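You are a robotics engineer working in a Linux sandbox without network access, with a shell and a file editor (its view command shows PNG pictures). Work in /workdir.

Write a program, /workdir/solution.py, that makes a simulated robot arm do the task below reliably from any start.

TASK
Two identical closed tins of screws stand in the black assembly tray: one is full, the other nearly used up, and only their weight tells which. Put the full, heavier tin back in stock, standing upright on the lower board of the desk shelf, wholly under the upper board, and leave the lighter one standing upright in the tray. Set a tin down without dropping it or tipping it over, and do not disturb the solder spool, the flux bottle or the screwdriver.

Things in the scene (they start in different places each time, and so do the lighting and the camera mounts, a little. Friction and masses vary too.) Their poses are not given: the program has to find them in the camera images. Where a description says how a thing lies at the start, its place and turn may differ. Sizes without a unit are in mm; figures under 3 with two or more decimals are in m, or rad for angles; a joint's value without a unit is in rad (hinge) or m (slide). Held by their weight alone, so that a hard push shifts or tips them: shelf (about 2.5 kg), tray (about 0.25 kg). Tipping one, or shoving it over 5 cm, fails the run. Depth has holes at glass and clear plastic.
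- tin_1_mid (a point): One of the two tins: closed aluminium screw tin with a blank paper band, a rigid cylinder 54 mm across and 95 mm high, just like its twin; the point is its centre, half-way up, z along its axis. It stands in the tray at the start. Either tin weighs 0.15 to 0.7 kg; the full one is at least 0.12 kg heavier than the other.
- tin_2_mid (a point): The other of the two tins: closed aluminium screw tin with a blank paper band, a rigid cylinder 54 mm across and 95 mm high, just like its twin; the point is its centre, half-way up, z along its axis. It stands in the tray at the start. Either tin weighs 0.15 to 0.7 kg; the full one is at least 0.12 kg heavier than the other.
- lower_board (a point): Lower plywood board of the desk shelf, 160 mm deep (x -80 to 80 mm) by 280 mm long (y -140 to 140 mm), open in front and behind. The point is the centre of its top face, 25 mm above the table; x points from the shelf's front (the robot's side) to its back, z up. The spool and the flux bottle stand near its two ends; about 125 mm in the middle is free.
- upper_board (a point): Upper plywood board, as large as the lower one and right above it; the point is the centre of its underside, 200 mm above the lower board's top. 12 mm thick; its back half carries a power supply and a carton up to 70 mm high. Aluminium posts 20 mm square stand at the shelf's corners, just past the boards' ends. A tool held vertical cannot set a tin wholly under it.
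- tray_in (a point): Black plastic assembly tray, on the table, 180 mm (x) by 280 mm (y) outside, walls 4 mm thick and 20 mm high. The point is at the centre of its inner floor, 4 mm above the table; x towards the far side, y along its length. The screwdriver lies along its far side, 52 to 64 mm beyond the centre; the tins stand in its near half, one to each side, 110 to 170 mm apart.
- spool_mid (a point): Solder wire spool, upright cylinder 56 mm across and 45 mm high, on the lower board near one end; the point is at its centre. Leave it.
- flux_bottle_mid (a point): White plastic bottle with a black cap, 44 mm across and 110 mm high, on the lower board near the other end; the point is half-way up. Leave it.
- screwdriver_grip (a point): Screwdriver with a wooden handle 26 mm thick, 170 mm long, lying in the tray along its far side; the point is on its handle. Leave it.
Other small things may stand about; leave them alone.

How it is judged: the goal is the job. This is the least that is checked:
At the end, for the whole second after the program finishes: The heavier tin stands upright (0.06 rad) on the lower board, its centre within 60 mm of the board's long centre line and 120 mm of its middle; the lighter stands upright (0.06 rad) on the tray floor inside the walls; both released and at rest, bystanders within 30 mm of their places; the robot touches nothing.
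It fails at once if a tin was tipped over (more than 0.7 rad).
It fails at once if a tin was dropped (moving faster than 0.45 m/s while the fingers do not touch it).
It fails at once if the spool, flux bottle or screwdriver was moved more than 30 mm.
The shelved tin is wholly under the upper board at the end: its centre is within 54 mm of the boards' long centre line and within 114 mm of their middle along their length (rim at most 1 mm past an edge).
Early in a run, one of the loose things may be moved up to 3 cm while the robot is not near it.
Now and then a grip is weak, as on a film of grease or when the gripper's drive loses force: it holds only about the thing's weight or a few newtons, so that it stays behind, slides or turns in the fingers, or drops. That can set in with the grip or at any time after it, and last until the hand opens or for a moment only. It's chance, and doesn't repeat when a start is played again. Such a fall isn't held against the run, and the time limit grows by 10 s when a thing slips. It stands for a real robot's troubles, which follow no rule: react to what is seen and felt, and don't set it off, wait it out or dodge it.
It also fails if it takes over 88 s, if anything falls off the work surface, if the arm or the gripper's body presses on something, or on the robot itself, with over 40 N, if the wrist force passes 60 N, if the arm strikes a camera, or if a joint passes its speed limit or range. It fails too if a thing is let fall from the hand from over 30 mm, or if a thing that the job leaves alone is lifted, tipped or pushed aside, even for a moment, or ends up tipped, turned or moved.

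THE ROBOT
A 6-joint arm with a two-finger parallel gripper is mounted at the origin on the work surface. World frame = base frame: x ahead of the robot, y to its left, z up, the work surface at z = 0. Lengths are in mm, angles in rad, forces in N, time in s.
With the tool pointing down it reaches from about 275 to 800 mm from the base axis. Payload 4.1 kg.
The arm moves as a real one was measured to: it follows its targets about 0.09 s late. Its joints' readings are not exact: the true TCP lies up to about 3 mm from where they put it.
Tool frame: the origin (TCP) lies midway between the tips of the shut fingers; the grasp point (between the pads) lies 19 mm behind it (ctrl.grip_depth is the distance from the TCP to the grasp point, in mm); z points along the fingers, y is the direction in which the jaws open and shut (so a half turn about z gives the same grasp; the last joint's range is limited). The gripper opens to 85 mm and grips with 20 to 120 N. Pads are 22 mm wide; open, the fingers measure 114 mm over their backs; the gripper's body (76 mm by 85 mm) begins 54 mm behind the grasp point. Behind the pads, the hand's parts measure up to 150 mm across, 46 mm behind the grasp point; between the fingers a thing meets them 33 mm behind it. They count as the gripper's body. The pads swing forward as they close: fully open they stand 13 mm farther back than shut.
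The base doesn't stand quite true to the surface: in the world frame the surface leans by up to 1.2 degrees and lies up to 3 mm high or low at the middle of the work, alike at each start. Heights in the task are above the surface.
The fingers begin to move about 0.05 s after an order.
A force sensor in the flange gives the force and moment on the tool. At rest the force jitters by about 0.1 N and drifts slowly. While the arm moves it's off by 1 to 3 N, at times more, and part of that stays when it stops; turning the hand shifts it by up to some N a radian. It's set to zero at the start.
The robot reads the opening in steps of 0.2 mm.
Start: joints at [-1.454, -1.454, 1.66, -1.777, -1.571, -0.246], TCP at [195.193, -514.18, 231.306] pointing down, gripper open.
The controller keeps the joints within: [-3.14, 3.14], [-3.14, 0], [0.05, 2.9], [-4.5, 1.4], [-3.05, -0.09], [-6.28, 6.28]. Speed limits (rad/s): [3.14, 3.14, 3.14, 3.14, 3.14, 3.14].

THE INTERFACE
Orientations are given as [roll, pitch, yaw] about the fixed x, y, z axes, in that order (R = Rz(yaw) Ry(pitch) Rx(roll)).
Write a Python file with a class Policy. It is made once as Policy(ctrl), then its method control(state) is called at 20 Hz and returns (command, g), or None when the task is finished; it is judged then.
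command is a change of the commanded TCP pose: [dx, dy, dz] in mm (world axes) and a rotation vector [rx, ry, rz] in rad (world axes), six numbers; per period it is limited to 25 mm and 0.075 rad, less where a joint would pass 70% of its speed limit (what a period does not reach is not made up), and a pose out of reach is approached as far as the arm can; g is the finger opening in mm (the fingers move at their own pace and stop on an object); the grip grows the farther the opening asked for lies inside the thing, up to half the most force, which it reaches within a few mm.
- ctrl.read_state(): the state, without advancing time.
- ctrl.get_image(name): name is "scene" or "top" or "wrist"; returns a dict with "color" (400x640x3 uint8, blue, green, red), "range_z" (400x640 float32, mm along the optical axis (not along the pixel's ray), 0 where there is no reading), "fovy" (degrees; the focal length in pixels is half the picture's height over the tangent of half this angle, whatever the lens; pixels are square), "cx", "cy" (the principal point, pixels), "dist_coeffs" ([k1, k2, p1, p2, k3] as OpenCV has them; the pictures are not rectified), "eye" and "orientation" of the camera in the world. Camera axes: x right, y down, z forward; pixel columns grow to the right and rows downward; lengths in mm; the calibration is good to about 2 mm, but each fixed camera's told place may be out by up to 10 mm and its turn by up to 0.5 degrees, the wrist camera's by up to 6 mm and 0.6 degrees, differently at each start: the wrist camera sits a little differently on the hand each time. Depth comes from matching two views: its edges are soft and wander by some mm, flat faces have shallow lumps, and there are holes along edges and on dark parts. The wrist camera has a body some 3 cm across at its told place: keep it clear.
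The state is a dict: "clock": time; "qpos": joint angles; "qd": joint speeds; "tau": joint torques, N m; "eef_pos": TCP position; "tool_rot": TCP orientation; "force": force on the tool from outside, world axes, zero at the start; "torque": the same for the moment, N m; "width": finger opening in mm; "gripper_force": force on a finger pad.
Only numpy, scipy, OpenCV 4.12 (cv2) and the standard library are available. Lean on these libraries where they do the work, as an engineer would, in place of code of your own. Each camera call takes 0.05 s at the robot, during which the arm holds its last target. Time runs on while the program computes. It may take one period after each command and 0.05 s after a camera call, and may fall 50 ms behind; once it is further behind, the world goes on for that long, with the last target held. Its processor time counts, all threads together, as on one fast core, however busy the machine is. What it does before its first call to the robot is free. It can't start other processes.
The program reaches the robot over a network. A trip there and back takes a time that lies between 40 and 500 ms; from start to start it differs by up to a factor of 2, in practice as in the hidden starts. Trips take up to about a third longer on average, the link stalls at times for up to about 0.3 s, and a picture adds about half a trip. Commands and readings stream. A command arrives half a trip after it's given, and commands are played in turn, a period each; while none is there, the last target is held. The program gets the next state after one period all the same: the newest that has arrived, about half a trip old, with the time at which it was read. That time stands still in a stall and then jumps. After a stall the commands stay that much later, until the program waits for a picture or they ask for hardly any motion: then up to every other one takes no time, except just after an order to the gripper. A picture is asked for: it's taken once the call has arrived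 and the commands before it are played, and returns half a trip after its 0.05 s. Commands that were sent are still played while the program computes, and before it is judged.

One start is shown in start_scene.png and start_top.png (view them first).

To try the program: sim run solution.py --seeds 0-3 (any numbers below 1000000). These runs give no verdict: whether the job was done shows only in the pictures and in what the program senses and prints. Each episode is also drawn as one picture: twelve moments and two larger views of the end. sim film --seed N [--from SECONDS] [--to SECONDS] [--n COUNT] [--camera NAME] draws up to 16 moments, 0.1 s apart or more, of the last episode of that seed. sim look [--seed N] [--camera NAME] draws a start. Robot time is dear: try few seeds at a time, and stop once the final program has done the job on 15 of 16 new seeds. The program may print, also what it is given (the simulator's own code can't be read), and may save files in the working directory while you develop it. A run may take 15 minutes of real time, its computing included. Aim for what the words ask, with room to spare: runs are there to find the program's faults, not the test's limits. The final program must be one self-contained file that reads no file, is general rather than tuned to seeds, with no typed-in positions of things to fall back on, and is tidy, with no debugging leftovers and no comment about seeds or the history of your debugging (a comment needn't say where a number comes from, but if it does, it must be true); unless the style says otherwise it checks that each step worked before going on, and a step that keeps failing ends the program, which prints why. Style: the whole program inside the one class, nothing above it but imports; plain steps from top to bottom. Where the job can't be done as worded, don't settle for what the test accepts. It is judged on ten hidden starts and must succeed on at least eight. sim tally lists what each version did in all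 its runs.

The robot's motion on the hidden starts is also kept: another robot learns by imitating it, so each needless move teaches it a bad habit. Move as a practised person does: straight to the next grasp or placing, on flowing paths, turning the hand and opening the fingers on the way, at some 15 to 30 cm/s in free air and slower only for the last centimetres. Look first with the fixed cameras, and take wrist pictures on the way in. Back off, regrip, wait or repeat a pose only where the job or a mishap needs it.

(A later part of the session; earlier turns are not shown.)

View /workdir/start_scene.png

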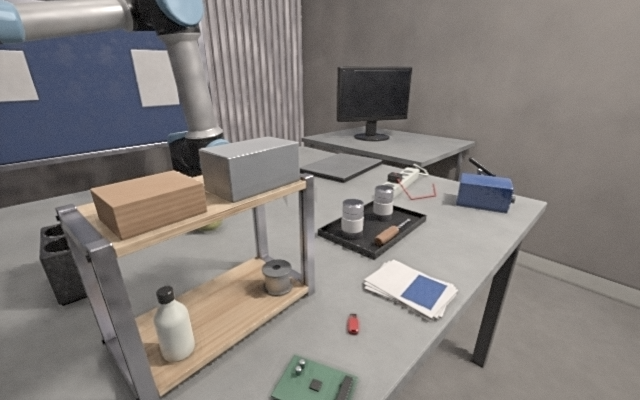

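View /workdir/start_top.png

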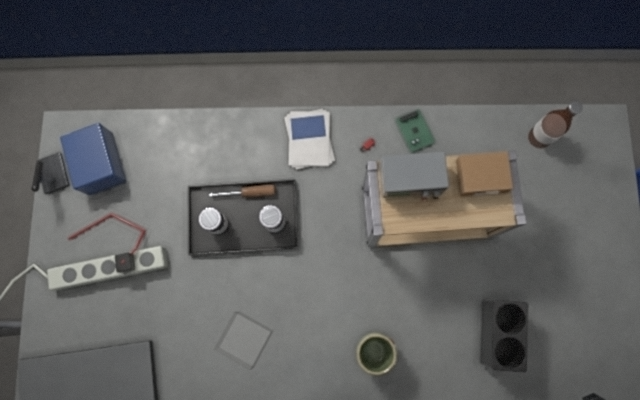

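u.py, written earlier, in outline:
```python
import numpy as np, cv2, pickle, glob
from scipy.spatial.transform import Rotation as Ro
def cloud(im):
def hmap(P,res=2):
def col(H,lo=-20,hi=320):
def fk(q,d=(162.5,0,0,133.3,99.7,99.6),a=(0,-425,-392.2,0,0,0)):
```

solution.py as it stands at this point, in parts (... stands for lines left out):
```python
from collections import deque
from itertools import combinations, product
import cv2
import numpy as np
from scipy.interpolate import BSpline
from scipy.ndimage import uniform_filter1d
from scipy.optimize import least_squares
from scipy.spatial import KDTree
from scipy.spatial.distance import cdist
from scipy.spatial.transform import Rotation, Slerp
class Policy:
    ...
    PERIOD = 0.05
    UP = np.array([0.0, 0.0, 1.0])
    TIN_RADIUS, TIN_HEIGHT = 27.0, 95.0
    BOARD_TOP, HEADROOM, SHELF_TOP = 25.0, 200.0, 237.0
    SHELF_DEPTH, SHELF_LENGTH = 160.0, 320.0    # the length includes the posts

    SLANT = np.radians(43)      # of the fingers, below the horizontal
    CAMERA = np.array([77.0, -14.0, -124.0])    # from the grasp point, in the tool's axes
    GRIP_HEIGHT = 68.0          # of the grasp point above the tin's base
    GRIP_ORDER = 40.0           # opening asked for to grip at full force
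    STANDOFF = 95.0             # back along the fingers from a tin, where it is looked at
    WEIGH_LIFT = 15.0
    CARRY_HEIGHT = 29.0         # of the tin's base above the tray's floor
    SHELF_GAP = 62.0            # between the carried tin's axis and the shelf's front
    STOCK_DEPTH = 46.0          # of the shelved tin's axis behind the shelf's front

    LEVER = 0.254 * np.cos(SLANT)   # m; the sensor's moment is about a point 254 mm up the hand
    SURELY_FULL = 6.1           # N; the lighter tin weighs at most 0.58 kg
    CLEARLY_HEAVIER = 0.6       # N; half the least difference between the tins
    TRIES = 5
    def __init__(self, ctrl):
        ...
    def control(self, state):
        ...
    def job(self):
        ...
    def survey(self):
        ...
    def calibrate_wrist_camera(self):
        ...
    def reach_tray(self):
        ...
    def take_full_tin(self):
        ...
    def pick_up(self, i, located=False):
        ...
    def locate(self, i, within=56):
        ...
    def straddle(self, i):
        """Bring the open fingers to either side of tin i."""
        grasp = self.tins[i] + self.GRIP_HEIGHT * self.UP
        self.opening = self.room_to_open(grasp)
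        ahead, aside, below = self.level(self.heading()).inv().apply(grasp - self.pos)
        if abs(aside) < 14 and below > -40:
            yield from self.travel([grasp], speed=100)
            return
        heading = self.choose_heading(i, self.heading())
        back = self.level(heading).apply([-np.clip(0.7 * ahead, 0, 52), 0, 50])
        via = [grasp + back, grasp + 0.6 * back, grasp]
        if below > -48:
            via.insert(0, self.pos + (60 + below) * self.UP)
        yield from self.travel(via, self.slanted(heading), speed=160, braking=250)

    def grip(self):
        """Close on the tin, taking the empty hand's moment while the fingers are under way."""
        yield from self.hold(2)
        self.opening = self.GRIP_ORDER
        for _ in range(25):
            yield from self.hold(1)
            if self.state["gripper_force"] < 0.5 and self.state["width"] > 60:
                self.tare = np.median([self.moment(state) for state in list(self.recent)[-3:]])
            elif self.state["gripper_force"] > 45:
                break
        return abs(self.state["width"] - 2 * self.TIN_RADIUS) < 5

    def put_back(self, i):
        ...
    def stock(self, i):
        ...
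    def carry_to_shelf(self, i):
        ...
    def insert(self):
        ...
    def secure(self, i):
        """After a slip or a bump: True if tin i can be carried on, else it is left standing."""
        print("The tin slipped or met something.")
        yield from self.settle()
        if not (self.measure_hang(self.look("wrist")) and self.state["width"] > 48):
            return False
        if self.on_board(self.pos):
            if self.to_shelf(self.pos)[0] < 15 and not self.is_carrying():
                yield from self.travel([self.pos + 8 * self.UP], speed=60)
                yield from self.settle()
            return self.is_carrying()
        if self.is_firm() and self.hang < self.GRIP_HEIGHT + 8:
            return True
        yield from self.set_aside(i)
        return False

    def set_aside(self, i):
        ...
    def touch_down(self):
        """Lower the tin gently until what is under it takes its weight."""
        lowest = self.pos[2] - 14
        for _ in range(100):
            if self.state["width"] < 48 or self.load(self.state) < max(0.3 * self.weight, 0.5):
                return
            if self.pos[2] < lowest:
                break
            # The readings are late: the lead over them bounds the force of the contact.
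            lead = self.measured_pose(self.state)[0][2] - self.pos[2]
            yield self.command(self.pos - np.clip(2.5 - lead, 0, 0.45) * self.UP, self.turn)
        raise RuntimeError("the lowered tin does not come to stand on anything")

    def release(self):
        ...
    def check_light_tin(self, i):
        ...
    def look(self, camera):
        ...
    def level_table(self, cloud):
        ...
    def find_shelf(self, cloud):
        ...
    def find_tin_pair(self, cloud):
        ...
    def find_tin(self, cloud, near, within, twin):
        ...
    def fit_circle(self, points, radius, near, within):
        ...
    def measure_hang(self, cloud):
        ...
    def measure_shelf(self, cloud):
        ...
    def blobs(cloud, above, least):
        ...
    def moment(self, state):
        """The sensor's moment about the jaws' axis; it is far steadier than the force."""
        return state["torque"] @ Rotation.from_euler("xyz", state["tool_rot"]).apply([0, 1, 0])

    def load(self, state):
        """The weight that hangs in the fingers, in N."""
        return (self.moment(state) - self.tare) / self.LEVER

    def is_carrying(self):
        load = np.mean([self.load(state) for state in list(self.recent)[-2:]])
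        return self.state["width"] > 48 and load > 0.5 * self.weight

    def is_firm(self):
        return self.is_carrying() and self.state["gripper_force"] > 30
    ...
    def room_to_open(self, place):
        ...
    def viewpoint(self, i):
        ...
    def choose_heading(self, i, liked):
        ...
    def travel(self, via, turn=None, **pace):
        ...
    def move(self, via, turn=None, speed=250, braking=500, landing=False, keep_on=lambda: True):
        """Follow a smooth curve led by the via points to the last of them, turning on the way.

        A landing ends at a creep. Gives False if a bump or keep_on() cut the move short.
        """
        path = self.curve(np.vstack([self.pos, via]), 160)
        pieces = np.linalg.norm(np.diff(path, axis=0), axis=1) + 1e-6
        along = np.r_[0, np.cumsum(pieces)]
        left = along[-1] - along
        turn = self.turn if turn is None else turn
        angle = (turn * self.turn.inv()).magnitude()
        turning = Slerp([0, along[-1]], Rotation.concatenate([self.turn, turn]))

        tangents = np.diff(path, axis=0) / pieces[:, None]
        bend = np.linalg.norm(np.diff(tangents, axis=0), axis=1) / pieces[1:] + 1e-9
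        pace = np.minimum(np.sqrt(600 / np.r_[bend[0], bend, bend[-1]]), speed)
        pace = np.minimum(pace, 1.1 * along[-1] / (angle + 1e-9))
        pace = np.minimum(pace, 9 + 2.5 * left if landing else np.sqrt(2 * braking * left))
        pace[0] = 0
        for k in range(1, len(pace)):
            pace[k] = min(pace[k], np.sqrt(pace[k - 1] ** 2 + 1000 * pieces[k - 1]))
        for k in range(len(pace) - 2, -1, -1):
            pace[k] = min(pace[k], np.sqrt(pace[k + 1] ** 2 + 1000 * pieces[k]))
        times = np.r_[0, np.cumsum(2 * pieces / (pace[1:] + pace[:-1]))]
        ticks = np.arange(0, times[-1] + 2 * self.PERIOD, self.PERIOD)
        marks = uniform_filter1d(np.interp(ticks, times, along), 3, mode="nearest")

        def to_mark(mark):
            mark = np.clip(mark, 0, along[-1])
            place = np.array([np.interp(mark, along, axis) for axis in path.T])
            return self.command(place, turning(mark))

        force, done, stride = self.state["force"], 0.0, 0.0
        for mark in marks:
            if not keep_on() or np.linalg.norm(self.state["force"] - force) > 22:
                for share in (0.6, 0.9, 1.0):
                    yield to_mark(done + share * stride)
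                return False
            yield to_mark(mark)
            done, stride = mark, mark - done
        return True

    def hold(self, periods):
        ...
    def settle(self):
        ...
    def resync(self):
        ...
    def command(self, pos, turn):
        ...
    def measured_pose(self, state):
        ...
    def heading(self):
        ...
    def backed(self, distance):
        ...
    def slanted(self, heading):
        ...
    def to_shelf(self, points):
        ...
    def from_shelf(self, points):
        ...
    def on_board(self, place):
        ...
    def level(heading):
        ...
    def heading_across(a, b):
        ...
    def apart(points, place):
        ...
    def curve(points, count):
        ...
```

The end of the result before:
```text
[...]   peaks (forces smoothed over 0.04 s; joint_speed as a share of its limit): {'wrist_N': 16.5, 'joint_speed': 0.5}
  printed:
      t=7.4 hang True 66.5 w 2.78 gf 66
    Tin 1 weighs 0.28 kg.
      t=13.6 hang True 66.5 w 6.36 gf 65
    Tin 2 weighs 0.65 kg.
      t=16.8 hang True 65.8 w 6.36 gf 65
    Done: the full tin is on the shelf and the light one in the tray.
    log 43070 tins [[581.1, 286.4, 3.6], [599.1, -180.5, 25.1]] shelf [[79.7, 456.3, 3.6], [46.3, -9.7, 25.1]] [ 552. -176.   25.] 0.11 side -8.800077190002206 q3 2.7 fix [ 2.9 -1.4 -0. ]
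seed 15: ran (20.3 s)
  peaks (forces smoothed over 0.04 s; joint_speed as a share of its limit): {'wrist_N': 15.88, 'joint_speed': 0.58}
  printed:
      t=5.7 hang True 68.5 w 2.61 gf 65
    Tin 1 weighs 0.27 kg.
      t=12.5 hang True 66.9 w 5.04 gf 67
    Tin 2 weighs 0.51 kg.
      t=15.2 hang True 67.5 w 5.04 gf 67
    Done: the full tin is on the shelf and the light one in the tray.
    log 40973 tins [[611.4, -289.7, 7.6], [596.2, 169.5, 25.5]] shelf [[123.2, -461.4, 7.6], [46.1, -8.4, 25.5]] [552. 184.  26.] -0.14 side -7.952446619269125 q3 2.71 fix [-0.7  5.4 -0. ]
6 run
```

```bash
cd /workdir; python3 - <<'E'
s=open('solution.py').read()
def R(a,b,n=1):
    global s
    assert s.count(a)==n,(s.count(a),a); s=s.replace(a,b)
R("GRIP_ORDER = 40.0 ","GRIP_ORDER = 45.0 ")
R('''        if abs(aside) < 14 and below > -40:
            yield from self.travel([grasp], speed=100)
            return
        heading = self.choose_heading(i, self.heading())
''','''        heading = self.choose_heading(i, self.heading())
        if abs(aside) < 14 and below > -40:     # the tin is still between the fingers
            yield from self.travel([grasp], self.slanted(heading), speed=100)
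            return
''')
R("pace = np.minimum(pace, 1.1 * along[-1] / (angle + 1e-9))","pace = np.minimum(pace, speed * along[-1] / (260 * angle + 1e-9))   # a radian takes 260 mm")
R("lowest = self.pos[2] - 14","lowest = self.pos[2] - 25")
R("for _ in range(100):","for _ in range(150):")
R("yield from self.travel([self.pos + 8 * self.UP], speed=60)","yield from self.move([self.pos + 8 * self.UP], speed=60)")
R('''            if self.state["width"] < 48 or self.load''','''            if not self.is_pinching() or self.load''')
R('''and self.state["width"] > 48):''','''and self.is_pinching()):''')
R('''return self.state["width"] > 48 and load''','''return self.is_pinching() and load''')
R('''        return abs(self.state["width"] - 2 * self.TIN_RADIUS) < 5
''','''        return self.is_pinching()
''')
R('''    def is_carrying(self):''','''    def is_pinching(self):
        return abs(self.state["width"] - 2 * self.TIN_RADIUS) < 5

    def is_carrying(self):''')
open('solution.py','w').write(s)
E
python3 -c "
from u import *
X=[]
for f in glob.glob('data/r_*.pkl'):
    L=pickle.load(open(f,'rb'))['log'];f0=None
    for i,l in enumerate(L[:-1]):
        if 'grip' in l['tag'] and l['width']>60 and l['gripper_force']<.5: f0=np.mean([k['force'][2] for k in L[i-2:i+1]])
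        if l['tag'].endswith('pick_up/hold') and L[i+1]['tag']!=l['tag'] and l['gripper_force']>30: X.append((np.mean([k['load'] for k in L[i-2:i+1]]),f0-np.mean([k['force'][2] for k in L[i-2:i+1]])))
X=np.array(X);print(len(X),np.polyfit(*X.T,1),X[:,1].sum()/X[:,0].sum(),np.std(X[:,1]-X[:,0]))
"; awk 'length>100' solution.py; sed -n 1,330p solution.py
```

```text
31 [1.06682785 0.13084255] 1.0973744725106271 0.40579340358525284
from collections import deque
from itertools import combinations, product

import cv2
import numpy as np
from scipy.interpolate import BSpline
from scipy.ndimage import uniform_filter1d
from scipy.optimize import least_squares
from scipy.spatial import KDTree
from scipy.spatial.distance import cdist
from scipy.spatial.transform import Rotation, Slerp


class Policy:
    """Weigh the two tins in the hand and stand the heavier one on the shelf's lower board.

    The hand works slanted, with its camera on the underside, so that it fits under the upper
    board. Places are in mm in the table's frame (z = 0 on its surface); the hand's place is that
    of its grasp point, and its heading is the compass direction in which the fingers point.
    The steps are generators that yield one command a period.
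    """

    PERIOD = 0.05
    UP = np.array([0.0, 0.0, 1.0])

    TIN_RADIUS, TIN_HEIGHT = 27.0, 95.0
    BOARD_TOP, HEADROOM, SHELF_TOP = 25.0, 200.0, 237.0
    SHELF_DEPTH, SHELF_LENGTH = 160.0, 320.0    # the length includes the posts

    SLANT = np.radians(43)      # of the fingers, below the horizontal
    CAMERA = np.array([77.0, -14.0, -124.0])    # from the grasp point, in the tool's axes
    GRIP_HEIGHT = 68.0          # of the grasp point above the tin's base
    GRIP_ORDER = 45.0           # opening asked for to grip at full force
    STANDOFF = 95.0             # back along the fingers from a tin, where it is looked at
    WEIGH_LIFT = 15.0
    CARRY_HEIGHT = 29.0         # of the tin's base above the tray's floor
    SHELF_GAP = 62.0            # between the carried tin's axis and the shelf's front
    STOCK_DEPTH = 46.0          # of the shelved tin's axis behind the shelf's front

    LEVER = 0.254 * np.cos(SLANT)   # m; the sensor's moment is about a point 254 mm up the hand
    SURELY_FULL = 6.1           # N; the lighter tin weighs at most 0.58 kg
    CLEARLY_HEAVIER = 0.6       # N; half the least difference between the tins
    TRIES = 5

    def __init__(self, ctrl):
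        self.ctrl = ctrl
        self.state = None
        self.recent = deque(maxlen=12)
        self.rays = {}
        self.table_turn, self.table_origin = Rotation.identity(), np.zeros(3)
        self.eye_fix = np.zeros(3)
        self.pos = self.turn = None     # the commanded pose
        self.opening = 85.0
        self.tins = []                  # centres of their bases
        self.clutter = None             # points on whatever else stands on the table
        self.ledges = np.empty((0, 3))  # points on low things, such as the tray's walls
        self.shelf_front = self.shelf_heading = self.stock_side = None
        self.tare = self.weight = 0.0
        self.hang = self.GRIP_HEIGHT    # of the held tin's base below the grasp point
        self.steps = self.job()

    def control(self, state):
        self.state = state
        self.recent.append(state)
        try:
            return next(self.steps, None)
        except RuntimeError as reason:
            print("Stopped:", reason)
            return None

    # ------------------------------------------------------------------ the job

    def job(self):
        self.survey()
        self.calibrate_wrist_camera()
        yield from self.reach_tray()
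        full = yield from self.take_full_tin()
        yield from self.stock(full)
        self.check_light_tin(1 - full)
        print("Done: the full tin is on the shelf and the light one in the tray.")

    def survey(self):
        """Find the table, the shelf, the tins and the clutter with the top camera."""
        for _ in range(self.TRIES):
            cloud = self.level_table(self.look("top"))
            shelf, self.tins = self.find_shelf(cloud), self.find_tin_pair(cloud)
            if shelf is not None and self.tins:
                break
        else:
            raise RuntimeError("the top camera does not show the shelf and two tins")
        self.shelf_front, self.shelf_heading = shelf
        self.tins.sort(key=lambda tin: -np.linalg.norm(tin - self.shelf_front))
        self.clutter = cloud[cloud[..., 2] > 40][::3]
        for tin in self.tins:
            self.clutter = self.clutter[self.apart(self.clutter, tin) > 55]
        self.pos, self.turn = self.measured_pose(self.state)

    def calibrate_wrist_camera(self):
        """Correct the wrist camera's told place by where it sees the fully open pads."""
        seen = (self.look("wrist").reshape(-1, 3) - self.pos) @ self.turn.as_matrix()
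        seen = seen[(seen[:, 2] > -22) & (seen[:, 2] < 20) & (np.abs(seen[:, 0]) < 25)]
        errors = []
        for side in (-1, 1):
            pad = seen[np.abs(side * seen[:, 1] - 43) < 12]
            if len(pad) < 50:
                raise RuntimeError("the wrist camera does not show the finger pads")
            edge = np.percentile(pad[:, 0], 90)
            face = np.percentile(side * pad[:, 1], 25)
            errors.append([edge - 11, side * face, 0])
        self.eye_fix = -np.clip(np.mean(errors, axis=0), -8, 8)

    def reach_tray(self):
        """Swing round the base to the first tin, slanting the hand on the way."""
        view, turn = self.viewpoint(0)
        lead_in = view - 80 * turn.apply(self.UP)
        middle = (self.pos + lead_in) / 2
        middle[:2] *= max(1.0, 450 / np.linalg.norm(middle[:2]))
        if (self.shelf_front[1] - self.pos[1]) * (view[1] - self.shelf_front[1]) > 0:
            middle[2] = self.SHELF_TOP + 70
        yield from self.travel([middle, lead_in, view], turn, speed=290)

    def take_full_tin(self):
        """Weigh the tins in turn until the one in the hand is known to be the full one."""
        weights = [np.inf, np.inf]
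        for i in (0, 1, 0, 1, 0):
            yield from self.pick_up(i)
            weights[i] = self.weight
            print(f"Tin {i + 1} weighs {self.weight / 9.81:.2f} kg.")
            if self.weight > min(self.SURELY_FULL, weights[1 - i] + self.CLEARLY_HEAVIER):
                return i
            yield from self.put_back(i)
            view, turn = self.viewpoint(1 - i)
            yield from self.travel([self.backed(45), self.backed(self.STANDOFF + 5), view], turn)
        raise RuntimeError("the two tins keep weighing the same")

    def pick_up(self, i, located=False):
        """Grip tin i, lift it clear and weigh it; grip anew if it does not come along."""
        for _ in range(self.TRIES):
            if not located:
                yield from self.locate(i)
            located = False
            yield from self.straddle(i)
            if not (yield from self.grip()):
                print("The fingers did not close on the tin.")
                yield from self.release()
                continue
            yield from self.travel([self.pos + self.WEIGH_LIFT * self.UP], speed=80)
            yield from self.settle()
            yield from self.hold(3)
            loads = [self.load(state) for state in list(self.recent)[-4:]]
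            self.weight = np.mean(loads)
            if (self.measure_hang(self.look("wrist")) and self.hang < self.GRIP_HEIGHT + 6
                    and self.weight > 1.0 and np.ptp(loads) < 0.6 and self.is_firm()):
                return
            print("The grip is weak: setting the tin down to grip it anew.")
            yield from self.put_back(i)
        raise RuntimeError("the tin keeps slipping from the fingers")

    def locate(self, i, within=56):
        """Update tin i, and its twin if that is in view, from a wrist picture."""
        for _ in range(self.TRIES):
            cloud = self.look("wrist")
            yield from self.resync()
            tin = self.find_tin(cloud, self.tins[i], within, self.tins[1 - i])
            if tin is not None:
                twin = self.find_tin(cloud, self.tins[1 - i], 40, tin)
                self.tins[i] = tin
                if twin is not None:
                    self.tins[1 - i] = twin
                low = cloud[np.abs(cloud[..., 2] - tin[2] - 20) < 10][::4]
                low = low[(self.apart(low, tin) > 33) & (self.apart(low, tin) < 300)]
                self.ledges = np.vstack([self.ledges, low])
                return
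            yield from self.hold(6)
        raise RuntimeError("the wrist camera does not show the tin standing upright")

    def straddle(self, i):
        """Bring the open fingers to either side of tin i."""
        grasp = self.tins[i] + self.GRIP_HEIGHT * self.UP
        self.opening = self.room_to_open(grasp)
        ahead, aside, below = self.level(self.heading()).inv().apply(grasp - self.pos)
        heading = self.choose_heading(i, self.heading())
        if abs(aside) < 14 and below > -40:     # the tin is still between the fingers
            yield from self.travel([grasp], self.slanted(heading), speed=100)
            return
        back = self.level(heading).apply([-np.clip(0.7 * ahead, 0, 52), 0, 50])
        via = [grasp + back, grasp + 0.6 * back, grasp]
        if below > -48:
            via.insert(0, self.pos + (60 + below) * self.UP)
        yield from self.travel(via, self.slanted(heading), speed=160, braking=250)

    def grip(self):
        """Close on the tin, taking the empty hand's moment while the fingers are under way."""
        yield from self.hold(2)
        self.opening = self.GRIP_ORDER
        for _ in range(25):
            yield from self.hold(1)
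            if self.state["gripper_force"] < 0.5 and self.state["width"] > 60:
                self.tare = np.median([self.moment(state) for state in list(self.recent)[-3:]])
            elif self.state["gripper_force"] > 45:
                break
        return self.is_pinching()

    def put_back(self, i):
        """Stand tin i on the floor right under it and let go."""
        target = np.r_[self.pos[:2], self.tins[i][2] + self.hang + 2]
        if self.is_carrying() and self.pos[2] > target[2] + 1:
            yield from self.move([target], speed=80, landing=True, keep_on=self.is_carrying)
        yield from self.touch_down()
        yield from self.release()
        self.tins[i][:2] = self.pos[:2]

    def stock(self, i):
        """Carry tin i into the shelf, and fetch it again whenever it is lost on the way."""
        for _ in range(self.TRIES):
            arrived = self.on_board(self.pos) or (yield from self.carry_to_shelf(i))
            arrived = arrived and (yield from self.insert())
            if not arrived and (yield from self.secure(i)):
                continue
            yield from self.release()
            self.tins[i][:2] = self.pos[:2]
            if self.on_board(self.pos):
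                yield from self.travel([self.backed(self.STANDOFF)], speed=200)
            yield from self.locate(i, within=56 if arrived else 88)
            depth, side, _ = self.to_shelf(self.tins[i])
            if 34 < depth < self.SHELF_DEPTH - 34 and abs(side) < 100:
                return
            print("The tin is not in its place: picking it up again.")
            yield from self.pick_up(i, located=True)
        raise RuntimeError("the tin could not be brought into the shelf")

    def carry_to_shelf(self, i):
        """Take the shortest curve round the other tin and the shelf's corner to its front."""
        start, twin = self.to_shelf(self.pos), self.to_shelf(self.tins[1 - i])
        height = twin[2] + self.CARRY_HEIGHT + self.hang
        # Off the middle, the tin hides neither the spool nor the bottle from the wrist camera.
        end = np.array([-self.SHELF_GAP, -15.0, height + 11])
        risen = np.r_[start[:2], max(start[2], height + 2)]
        routes = np.array([[start, risen,
                            [0.85 * start[0] + 0.15 * end[0] - first,
                             0.85 * start[1] + 0.15 * end[1], height],
                            [end[0] - second, 0.45 * start[1] + 0.55 * end[1], height], end]
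                           for first, second in product(range(0, 200, 15), range(-45, 90, 15))])
        x, y, _ = self.curve(routes.transpose(1, 0, 2), 50).transpose(2, 0, 1)
        past_end = np.maximum(np.abs(y) - self.SHELF_LENGTH / 2 - 35, 0)
        shelf_room = np.hypot(np.minimum(x, 0), past_end) - self.SHELF_GAP + 2
        twin_room = np.hypot(x - twin[0], y - twin[1]) - 2 * self.TIN_RADIUS - 25
        base = self.to_shelf(np.zeros(3))
        base_room = np.hypot(x - base[0], y - base[1]) - 425
        crowding = sum(np.minimum(room, 0).sum(axis=0)
                       for room in (shelf_room, twin_room, base_room))
        length = np.hypot(np.diff(x, axis=0), np.diff(y, axis=0)).sum(axis=0)
        route = self.from_shelf(routes[np.argmin(length - 3 * crowding)])
        # The tin is carried low, but the camera behind it has to pass over the clutter.
        turn = self.slanted(self.shelf_heading)
        camera = self.curve(route, 40) + turn.apply(self.CAMERA)
        passed = self.clutter[cdist(self.clutter[:, :2], camera[:, :2]).min(axis=1) < 35, 2]
        passed = passed[passed < self.SHELF_TOP - 50]
        if len(passed):
            lowest = np.percentile(passed, 95) + 38 - turn.apply(self.CAMERA)[2]
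            route[:, 2] = np.maximum(route[:, 2], lowest)
        return (yield from self.move(route[1:], turn, speed=200, keep_on=self.is_firm))

    def insert(self):
        """Look at the shelf and the tin, slide in under the upper board and touch down."""
        cloud = self.look("wrist")
        yield from self.resync()
        if not (self.measure_hang(cloud) and self.is_carrying()):
            return False
        if self.stock_side is None:
            self.measure_shelf(cloud)
        # A tin that has slid down puts the hand higher, which then cannot go in as far:
        # the hand's axis stays 52 mm from the upper board's edge.
        room = (self.HEADROOM - self.hang - 8) * np.cos(self.SLANT) - 52
        depth = np.clip(room / np.sin(self.SLANT), 15, self.STOCK_DEPTH)
        rest = np.array([depth, self.stock_side, self.shelf_front[2] + self.hang])
        via = [rest + [-2, 0, 11], rest + [0, 0, 2]]
        if not self.on_board(self.pos):
            via.insert(0, [-15, self.stock_side, rest[2] + 20])
        if not (yield from self.move(self.from_shelf(via), self.slanted(self.shelf_heading),
                                     speed=160, landing=True, keep_on=self.is_carrying)):
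            return False
        yield from self.touch_down()
        return True

    def secure(self, i):
        """After a slip or a bump: True if tin i can be carried on, else it is left standing."""
        print("The tin slipped or met something.")
        yield from self.settle()
        if not (self.measure_hang(self.look("wrist")) and self.is_pinching()):
            return False
        if self.on_board(self.pos):
            if self.to_shelf(self.pos)[0] < 15 and not self.is_carrying():
                yield from self.move([self.pos + 8 * self.UP], speed=60)
                yield from self.settle()
            return self.is_carrying()
        if self.is_firm() and self.hang < self.GRIP_HEIGHT + 8:
            return True
        yield from self.set_aside(i)
        return False

    def set_aside(self, i):
        """Stand tin i, which is working loose, on the nearest clear spot of tray or table."""
        steps = np.arange(-90, 91, 10)
        spots = self.pos + [(dx, dy, 0) for dx, dy in product(steps, steps)]
        spots[:, 2] = self.tins[1 - i][2]
        things = np.vstack([self.ledges, self.clutter, self.tins[1 - i]])
        room, _ = KDTree(things[:, :2]).query(spots[:, :2])
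        depth, side, _ = self.to_shelf(spots).T
        clear = ((room > self.TIN_RADIUS + 5) & (self.apart(spots, np.zeros(3)) > 420)
                 & ((depth < -35) | (np.abs(side) > self.SHELF_LENGTH / 2 + 80)))
        if not clear.any():
            raise RuntimeError("the tin is slipping and there is nowhere to stand it")
        self.tins[i] = min(spots[clear], key=lambda spot: self.apart(spot, self.pos))
        standing = self.pos[2] - self.hang < self.tins[i][2] + 6 and not self.is_carrying()
        if not standing:
            turn = self.slanted(self.choose_heading(i, self.heading()))
            yield from self.travel([np.r_[self.tins[i][:2], self.pos[2]]], turn, speed=100)
            yield from self.put_back(i)

    def touch_down(self):
        """Lower the tin gently until what is under it takes its weight."""
        lowest = self.pos[2] - 25
        for _ in range(150):
            if not self.is_pinching() or self.load(self.state) < max(0.3 * self.weight, 0.5):
                return
            if self.pos[2] < lowest:
                break
            # The readings are late: the lead over them bounds the force of the contact.
            lead = self.measured_pose(self.state)[0][2] - self.pos[2]
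```

```bash
cd /workdir; python3 - <<'E'
s=open('solution.py').read()
a="    LEVER = 0.254 * np.cos(SLANT)   # m; the sensor's moment is about a point 254 mm up the hand\n"
assert a in s
s=s.replace(a,"    LEVER = 0.185               # m; sensed moment per newton in the slanted hand, to about 10%\n")
open('solution.py','w').write(s)
E
sim run solution.py --seeds 100-107 | tee r1.txt
```

```text
seed 100: ran (25.85 s)
  peaks (forces smoothed over 0.04 s; joint_speed as a share of its limit): {'wrist_N': 10.85, 'joint_speed': 0.55}
  printed:
    Tin 1 weighs 0.59 kg.
    Tin 2 weighs 0.18 kg.
    Tin 1 weighs 0.59 kg.
    Done: the full tin is on the shelf and the light one in the tray.
seed 101: ran (28.89 s)
  peaks (forces smoothed over 0.04 s; joint_speed as a share of its limit): {'wrist_N': 13.13, 'joint_speed': 0.53}
  printed:
    Tin 1 weighs 0.50 kg.
    Tin 2 weighs 0.25 kg.
    Tin 1 weighs 0.52 kg.
    Done: the full tin is on the shelf and the light one in the tray.
seed 102: ran (19.8 s, 0.05 s of it while the program computed)
  peaks (forces smoothed over 0.04 s; joint_speed as a share of its limit): {'wrist_N': 16.94, 'joint_speed': 0.58}
  printed:
    Tin 1 weighs 0.32 kg.
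    Tin 2 weighs 0.57 kg.
    Done: the full tin is on the shelf and the light one in the tray.
seed 103: ran (21.74 s)
  peaks (forces smoothed over 0.04 s; joint_speed as a share of its limit): {'wrist_N': 17.77, 'joint_speed': 0.52}
  printed:
    Tin 1 weighs 0.22 kg.
    Tin 2 weighs 0.58 kg.
    Done: the full tin is on the shelf and the light one in the tray.
seed 104: ran (22.22 s)
  peaks (forces smoothed over 0.04 s; joint_speed as a share of its limit): {'wrist_N': 8.7, 'joint_speed': 0.65}
  printed:
    Tin 1 weighs 0.29 kg.
    The grip is weak: setting the tin down to grip it anew.
    Tin 2 weighs 0.64 kg.
    Done: the full tin is on the shelf and the light one in the tray.
seed 105: ran (30.5 s)
  peaks (forces smoothed over 0.04 s; joint_speed as a share of its limit): {'wrist_N': 12.71, 'joint_speed': 0.61}
  printed:
    Tin 1 weighs 0.54 kg.
    The grip is weak: setting the tin down to grip it anew.
    Tin 2 weighs 0.24 kg.
    Tin 1 weighs 0.53 kg.
    Done: the full tin is on the shelf and the light one in the tray.
seed 106: ran (22.26 s)
  peaks (forces smoothed over 0.04 s; joint_speed as a share of its limit): {'wrist_N': 13.53, 'joint_speed': 0.51}
  printed:
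    Tin 1 weighs 0.31 kg.
    Tin 2 weighs 0.55 kg.
    Done: the full tin is on the shelf and the light one in the tray.
seed 107: ran (19.27 s)
  peaks (forces smoothed over 0.04 s; joint_speed as a share of its limit): {'wrist_N': 10.11, 'joint_speed': 0.53}
  printed:
    Tin 1 weighs 0.25 kg.
    Tin 2 weighs 0.51 kg.
    Done: the full tin is on the shelf and the light one in the tray.
seed 100 drawn, picture: /workdir/pics/film_33_100.png
seed 101 drawn, picture: /workdir/pics/film_33_101.png
seed 102 drawn, picture: /workdir/pics/film_33_102.png
seed 103 drawn, picture: /workdir/pics/film_33_103.png
seed 104 drawn, picture: /workdir/pics/film_33_104.png
seed 105 drawn, picture: /workdir/pics/film_33_105.png
seed 106 drawn, picture: /workdir/pics/film_33_106.png
seed 107 drawn, picture: /workdir/pics/film_33_107.png
8 run
```

```bash
cd /workdir; cat > ends.py <<'E'
import cv2,numpy as np,glob,sys
o=[]
for s in range(int(sys.argv[1]),int(sys.argv[2])+1):
    a=cv2.imread(glob.glob(f'pics/film_*_{s}.png')[-1]);e=np.hstack([a[675:],cv2.resize(a[450:675,900:],(600,450))]);e=cv2.resize(e,None,fx=.55,fy=.55,interpolation=cv2.INTER_AREA)
    cv2.putText(e,str(s),(5,40),0,.8,(0,0,255),2);o.append(e)
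cv2.imwrite('m1.png',np.vstack([np.hstack(o[i:i+2]) for i in range(0,len(o),2)]))
E
python3 ends.py 100 107
```

View /workdir/m1.png

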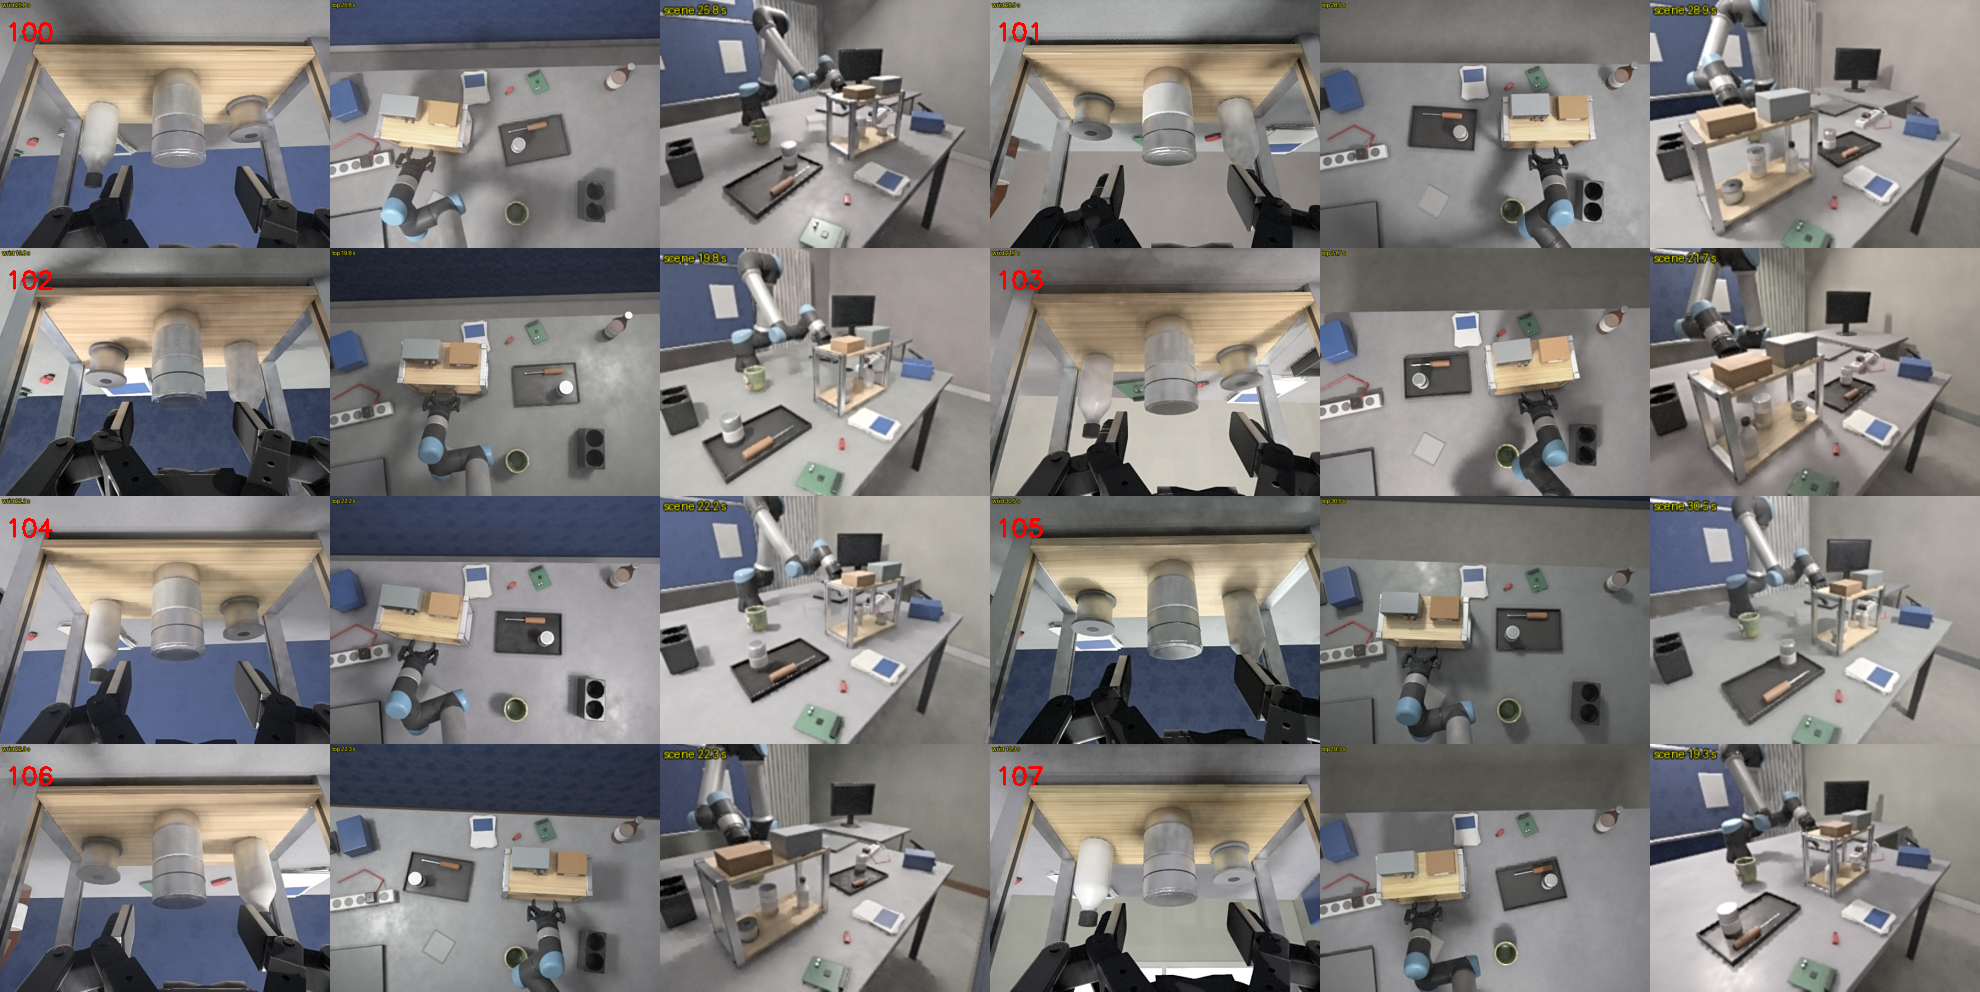

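```bash
cd /workdir; sim run solution.py --seeds 108-115 | grep -v drawn | tee r2.txt; python3 ends.py 108 115
```

View /workdir/m1.png

```text
seed 108: ran (14.74 s)
  peaks (forces smoothed over 0.04 s; joint_speed as a share of its limit): {'wrist_N': 13.49, 'joint_speed': 0.53}
  printed:
    Tin 1 weighs 0.62 kg.
    Done: the full tin is on the shelf and the light one in the tray.
seed 109: ran (21.22 s, 0.08 s of it while the program computed)
  peaks (forces smoothed over 0.04 s; joint_speed as a share of its limit): {'wrist_N': 11.51, 'joint_speed': 0.53}
  printed:
    Tin 1 weighs 0.21 kg.
    Tin 2 weighs 0.52 kg.
    Done: the full tin is on the shelf and the light one in the tray.
seed 110: ran (21.82 s)
  peaks (forces smoothed over 0.04 s; joint_speed as a share of its limit): {'wrist_N': 13.48, 'joint_speed': 0.51}
  printed:
    Tin 1 weighs 0.21 kg.
    Tin 2 weighs 0.53 kg.
    Done: the full tin is on the shelf and the light one in the tray.
seed 111: ran (18.85 s)
  peaks (forces smoothed over 0.04 s; joint_speed as a share of its limit): {'wrist_N': 13.41, 'joint_speed': 0.55}
  printed:
    Tin 1 weighs 0.21 kg.
    Tin 2 weighs 0.65 kg.
    Done: the full tin is on the shelf and the light one in the tray.
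seed 112: ran (20.87 s)
  peaks (forces smoothed over 0.04 s; joint_speed as a share of its limit): {'wrist_N': 11.01, 'joint_speed': 0.64}
  printed:
    Tin 1 weighs 0.26 kg.
    Tin 2 weighs 0.61 kg.
    Done: the full tin is on the shelf and the light one in the tray.
seed 113: ran (20.27 s)
  peaks (forces smoothed over 0.04 s; joint_speed as a share of its limit): {'wrist_N': 13.58, 'joint_speed': 0.63}
  printed:
    Tin 1 weighs 0.20 kg.
    Tin 2 weighs 0.61 kg.
    Done: the full tin is on the shelf and the light one in the tray.
seed 114: ran (21.42 s)
  peaks (forces smoothed over 0.04 s; joint_speed as a share of its limit): {'wrist_N': 20.66, 'joint_speed': 0.54}
  printed:
    Tin 1 weighs 0.20 kg.
    Tin 2 weighs 0.64 kg.
    Done: the full tin is on the shelf and the light one in the tray.
seed 115: ran (28.1 s)
  peaks (forces smoothed over 0.04 s; joint_speed as a share of its limit): {'wrist_N': 15.87, 'joint_speed': 0.54}
  printed:
    Tin 1 weighs 0.50 kg.
    Tin 2 weighs 0.24 kg.
    Tin 1 weighs 0.50 kg.
    Done: the full tin is on the shelf and the light one in the tray.
8 run
```

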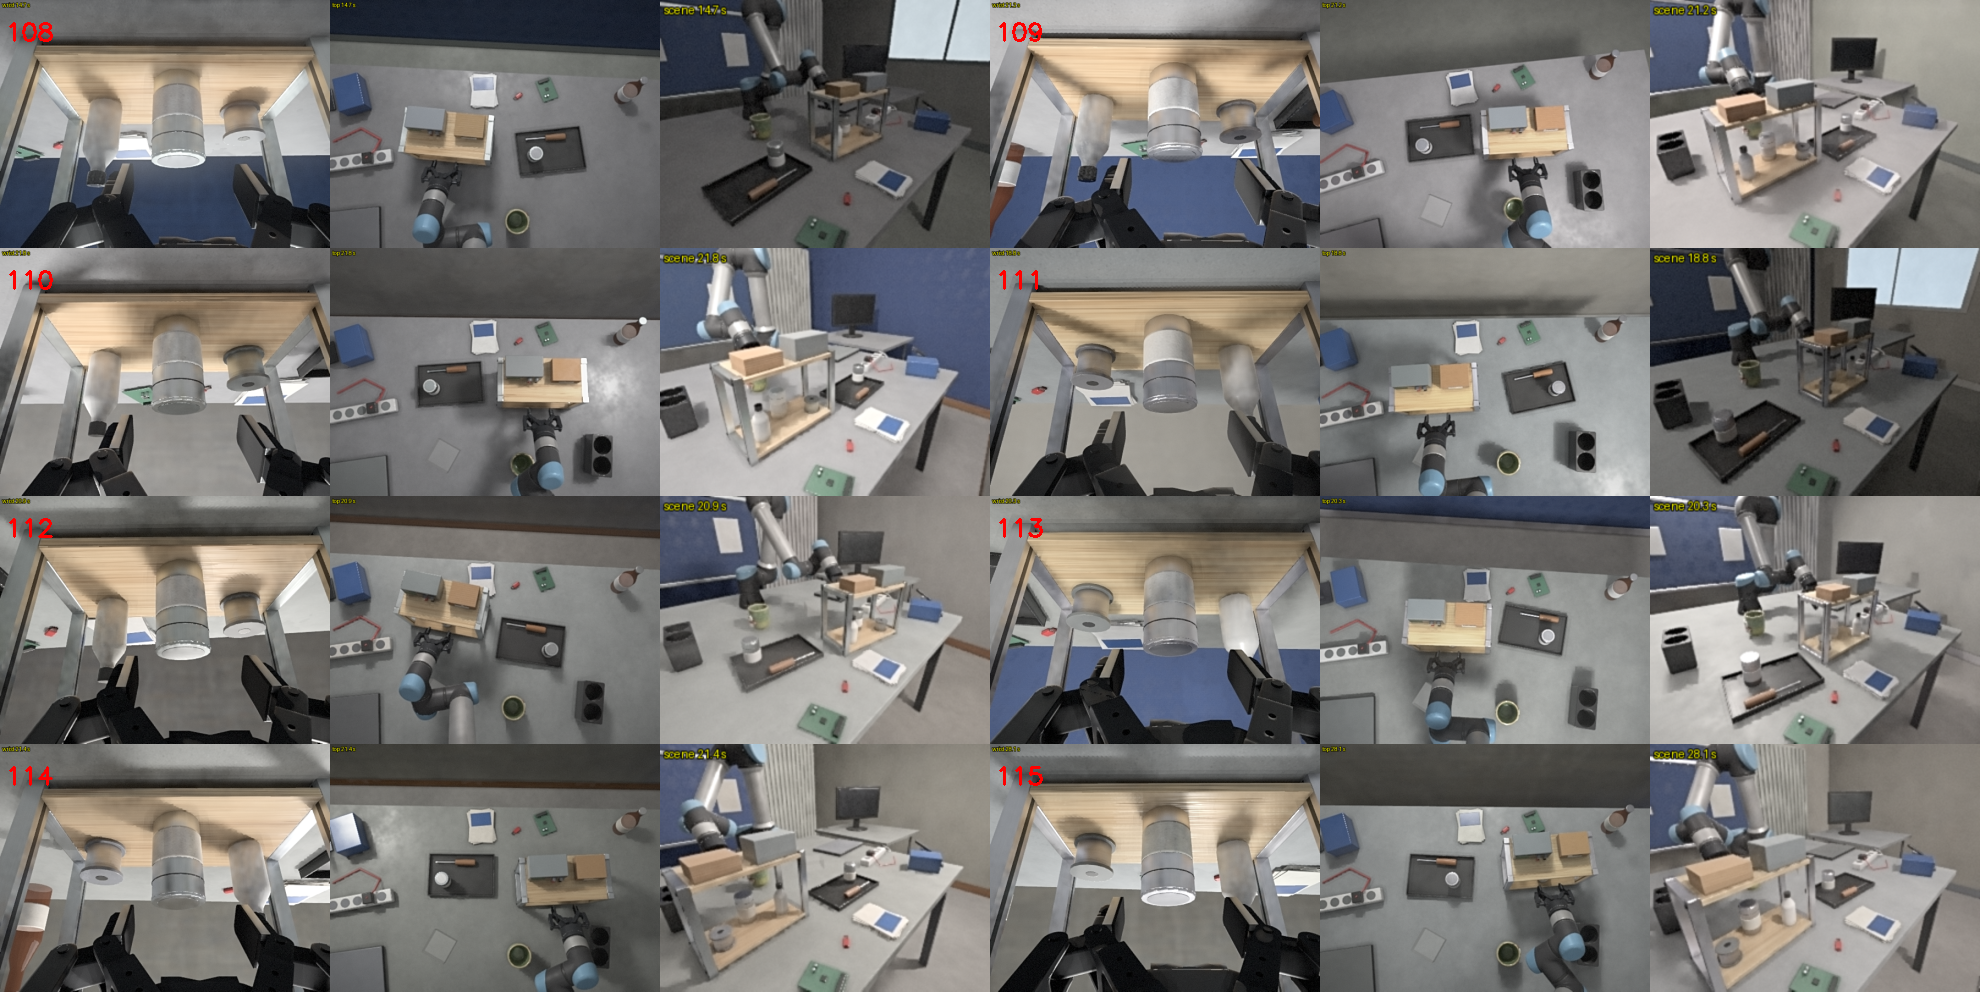

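```bash
cd /workdir; sim film --seed 114 --from 12 --to 21.4 --n 12 --camera scene; sim film --seed 109 --from 11 --to 21.2 --n 12 --camera top; python3 -c "
import cv2,glob,numpy as np
cv2.imwrite('m1.png',np.vstack([cv2.imread(glob.glob('pics/part_*_%d.png'%s)[-1]) for s in (114,109)]))"; sim tally | tail -15; sed -n 330,700p solution.py | grep -n "#" 
```

View /workdir/m1.png

```text
picture: /workdir/pics/part_7_114.png
picture: /workdir/pics/part_8_109.png
version 1, cap.py: 6 runs, on seeds 1-6; peak wrist force 0 N, highest fall 0 mm, largest shift of a thing to be left alone 0 mm
version 2, ex.py: 2 runs, on seeds 1-2; peak wrist force 14 N, highest fall 0 mm, largest shift of a thing to be left alone 0 mm
version 3, dev.py: 4 runs, on seeds 3-6; peak wrist force 14 N, highest fall 0 mm, largest shift of a thing to be left alone 0 mm
version 4, dev.py: 3 runs, on seeds 1-3; peak wrist force 15 N, highest fall 31 mm, largest shift of a thing to be left alone 6 mm
version 5, dev.py: 4 runs, on seeds 1-3,6; peak wrist force 16 N, highest fall 13 mm, largest shift of a thing to be left alone 8 mm
version 6, dev.py: 6 runs, on seeds 10-15; peak wrist force 16 N, highest fall 0 mm, largest shift of a thing to be left alone 0 mm
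version 7, solution.py as it stands: 16 runs, on seeds 100-115; peak wrist force 21 N, highest fall 0 mm, largest shift of a thing to be left alone 0 mm
19:    # ------------------------------------------------------------------ seeing
34:            good &= cv2.dilate(depth, np.ones((3, 3))) - depth < 0.05 * depth   # soft edges
97:        # Left free, the radius tells a tin from the bottle, a post or a tin that leans.
164:            # What cannot be seen stands behind the held tin.
177:    # ------------------------------------------------------------------ feeling
197:    # ------------------------------------------------------------------ moving
219:        # Balls round the fingers, knuckles, body, camera and wrist: x, y, z and radius.
252:        pace = np.minimum(pace, speed * along[-1] / (260 * angle + 1e-9))   # a radian takes 260 mm
306:    # ------------------------------------------------------------------ geometry
```

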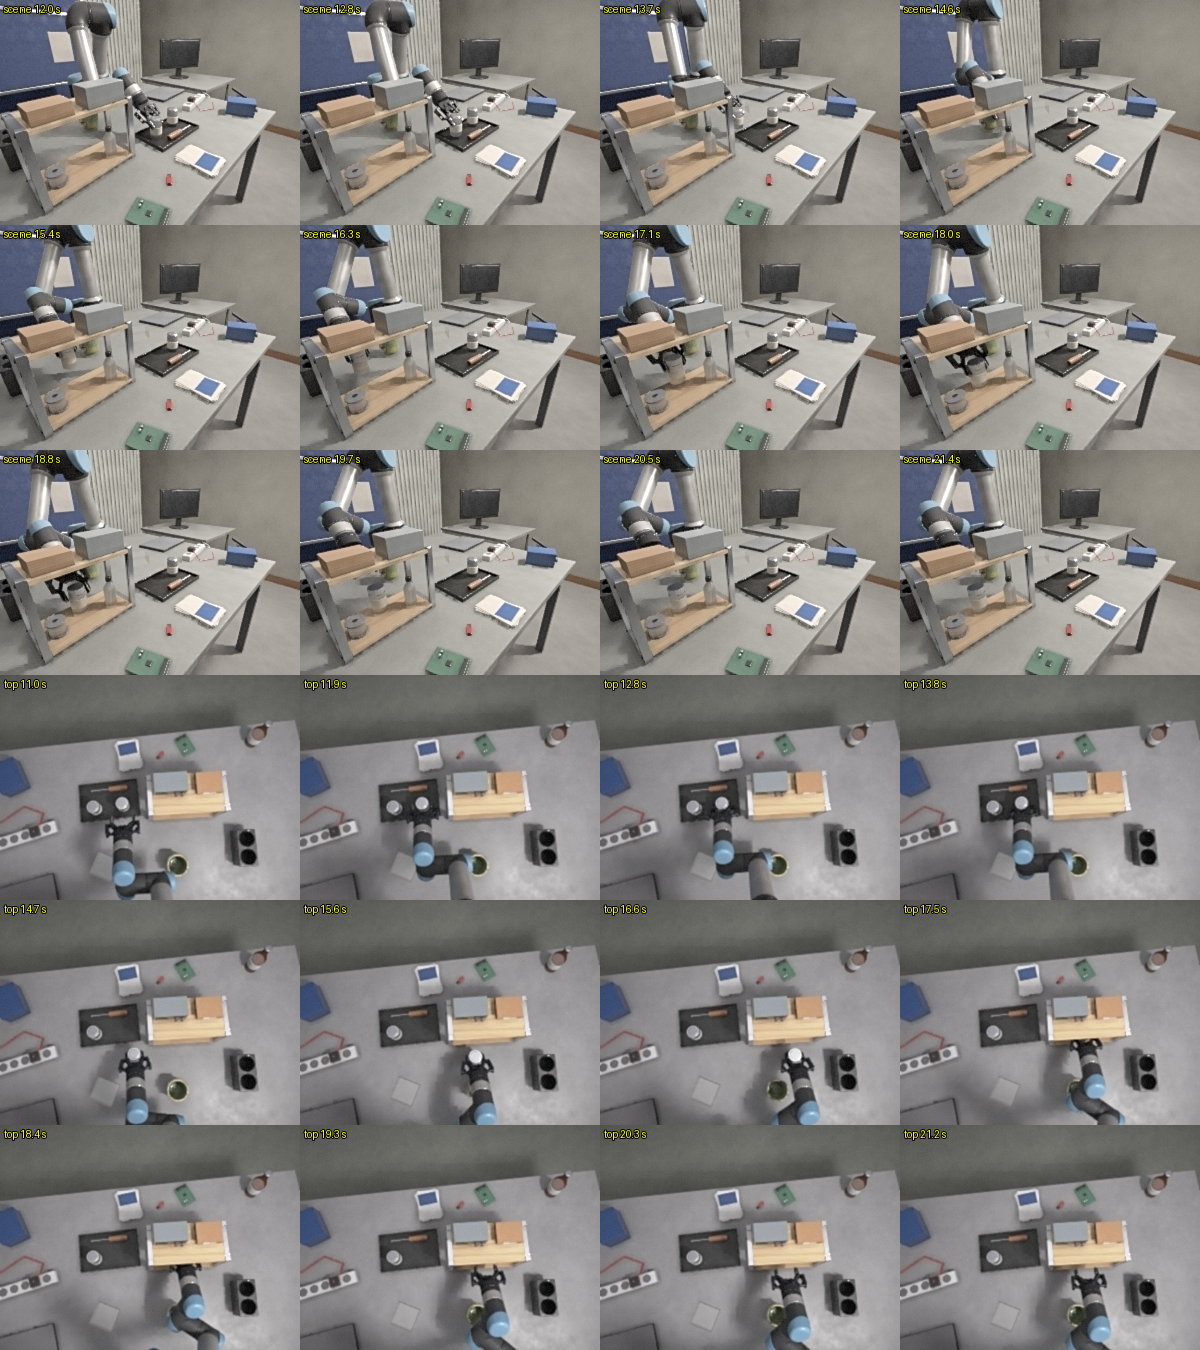

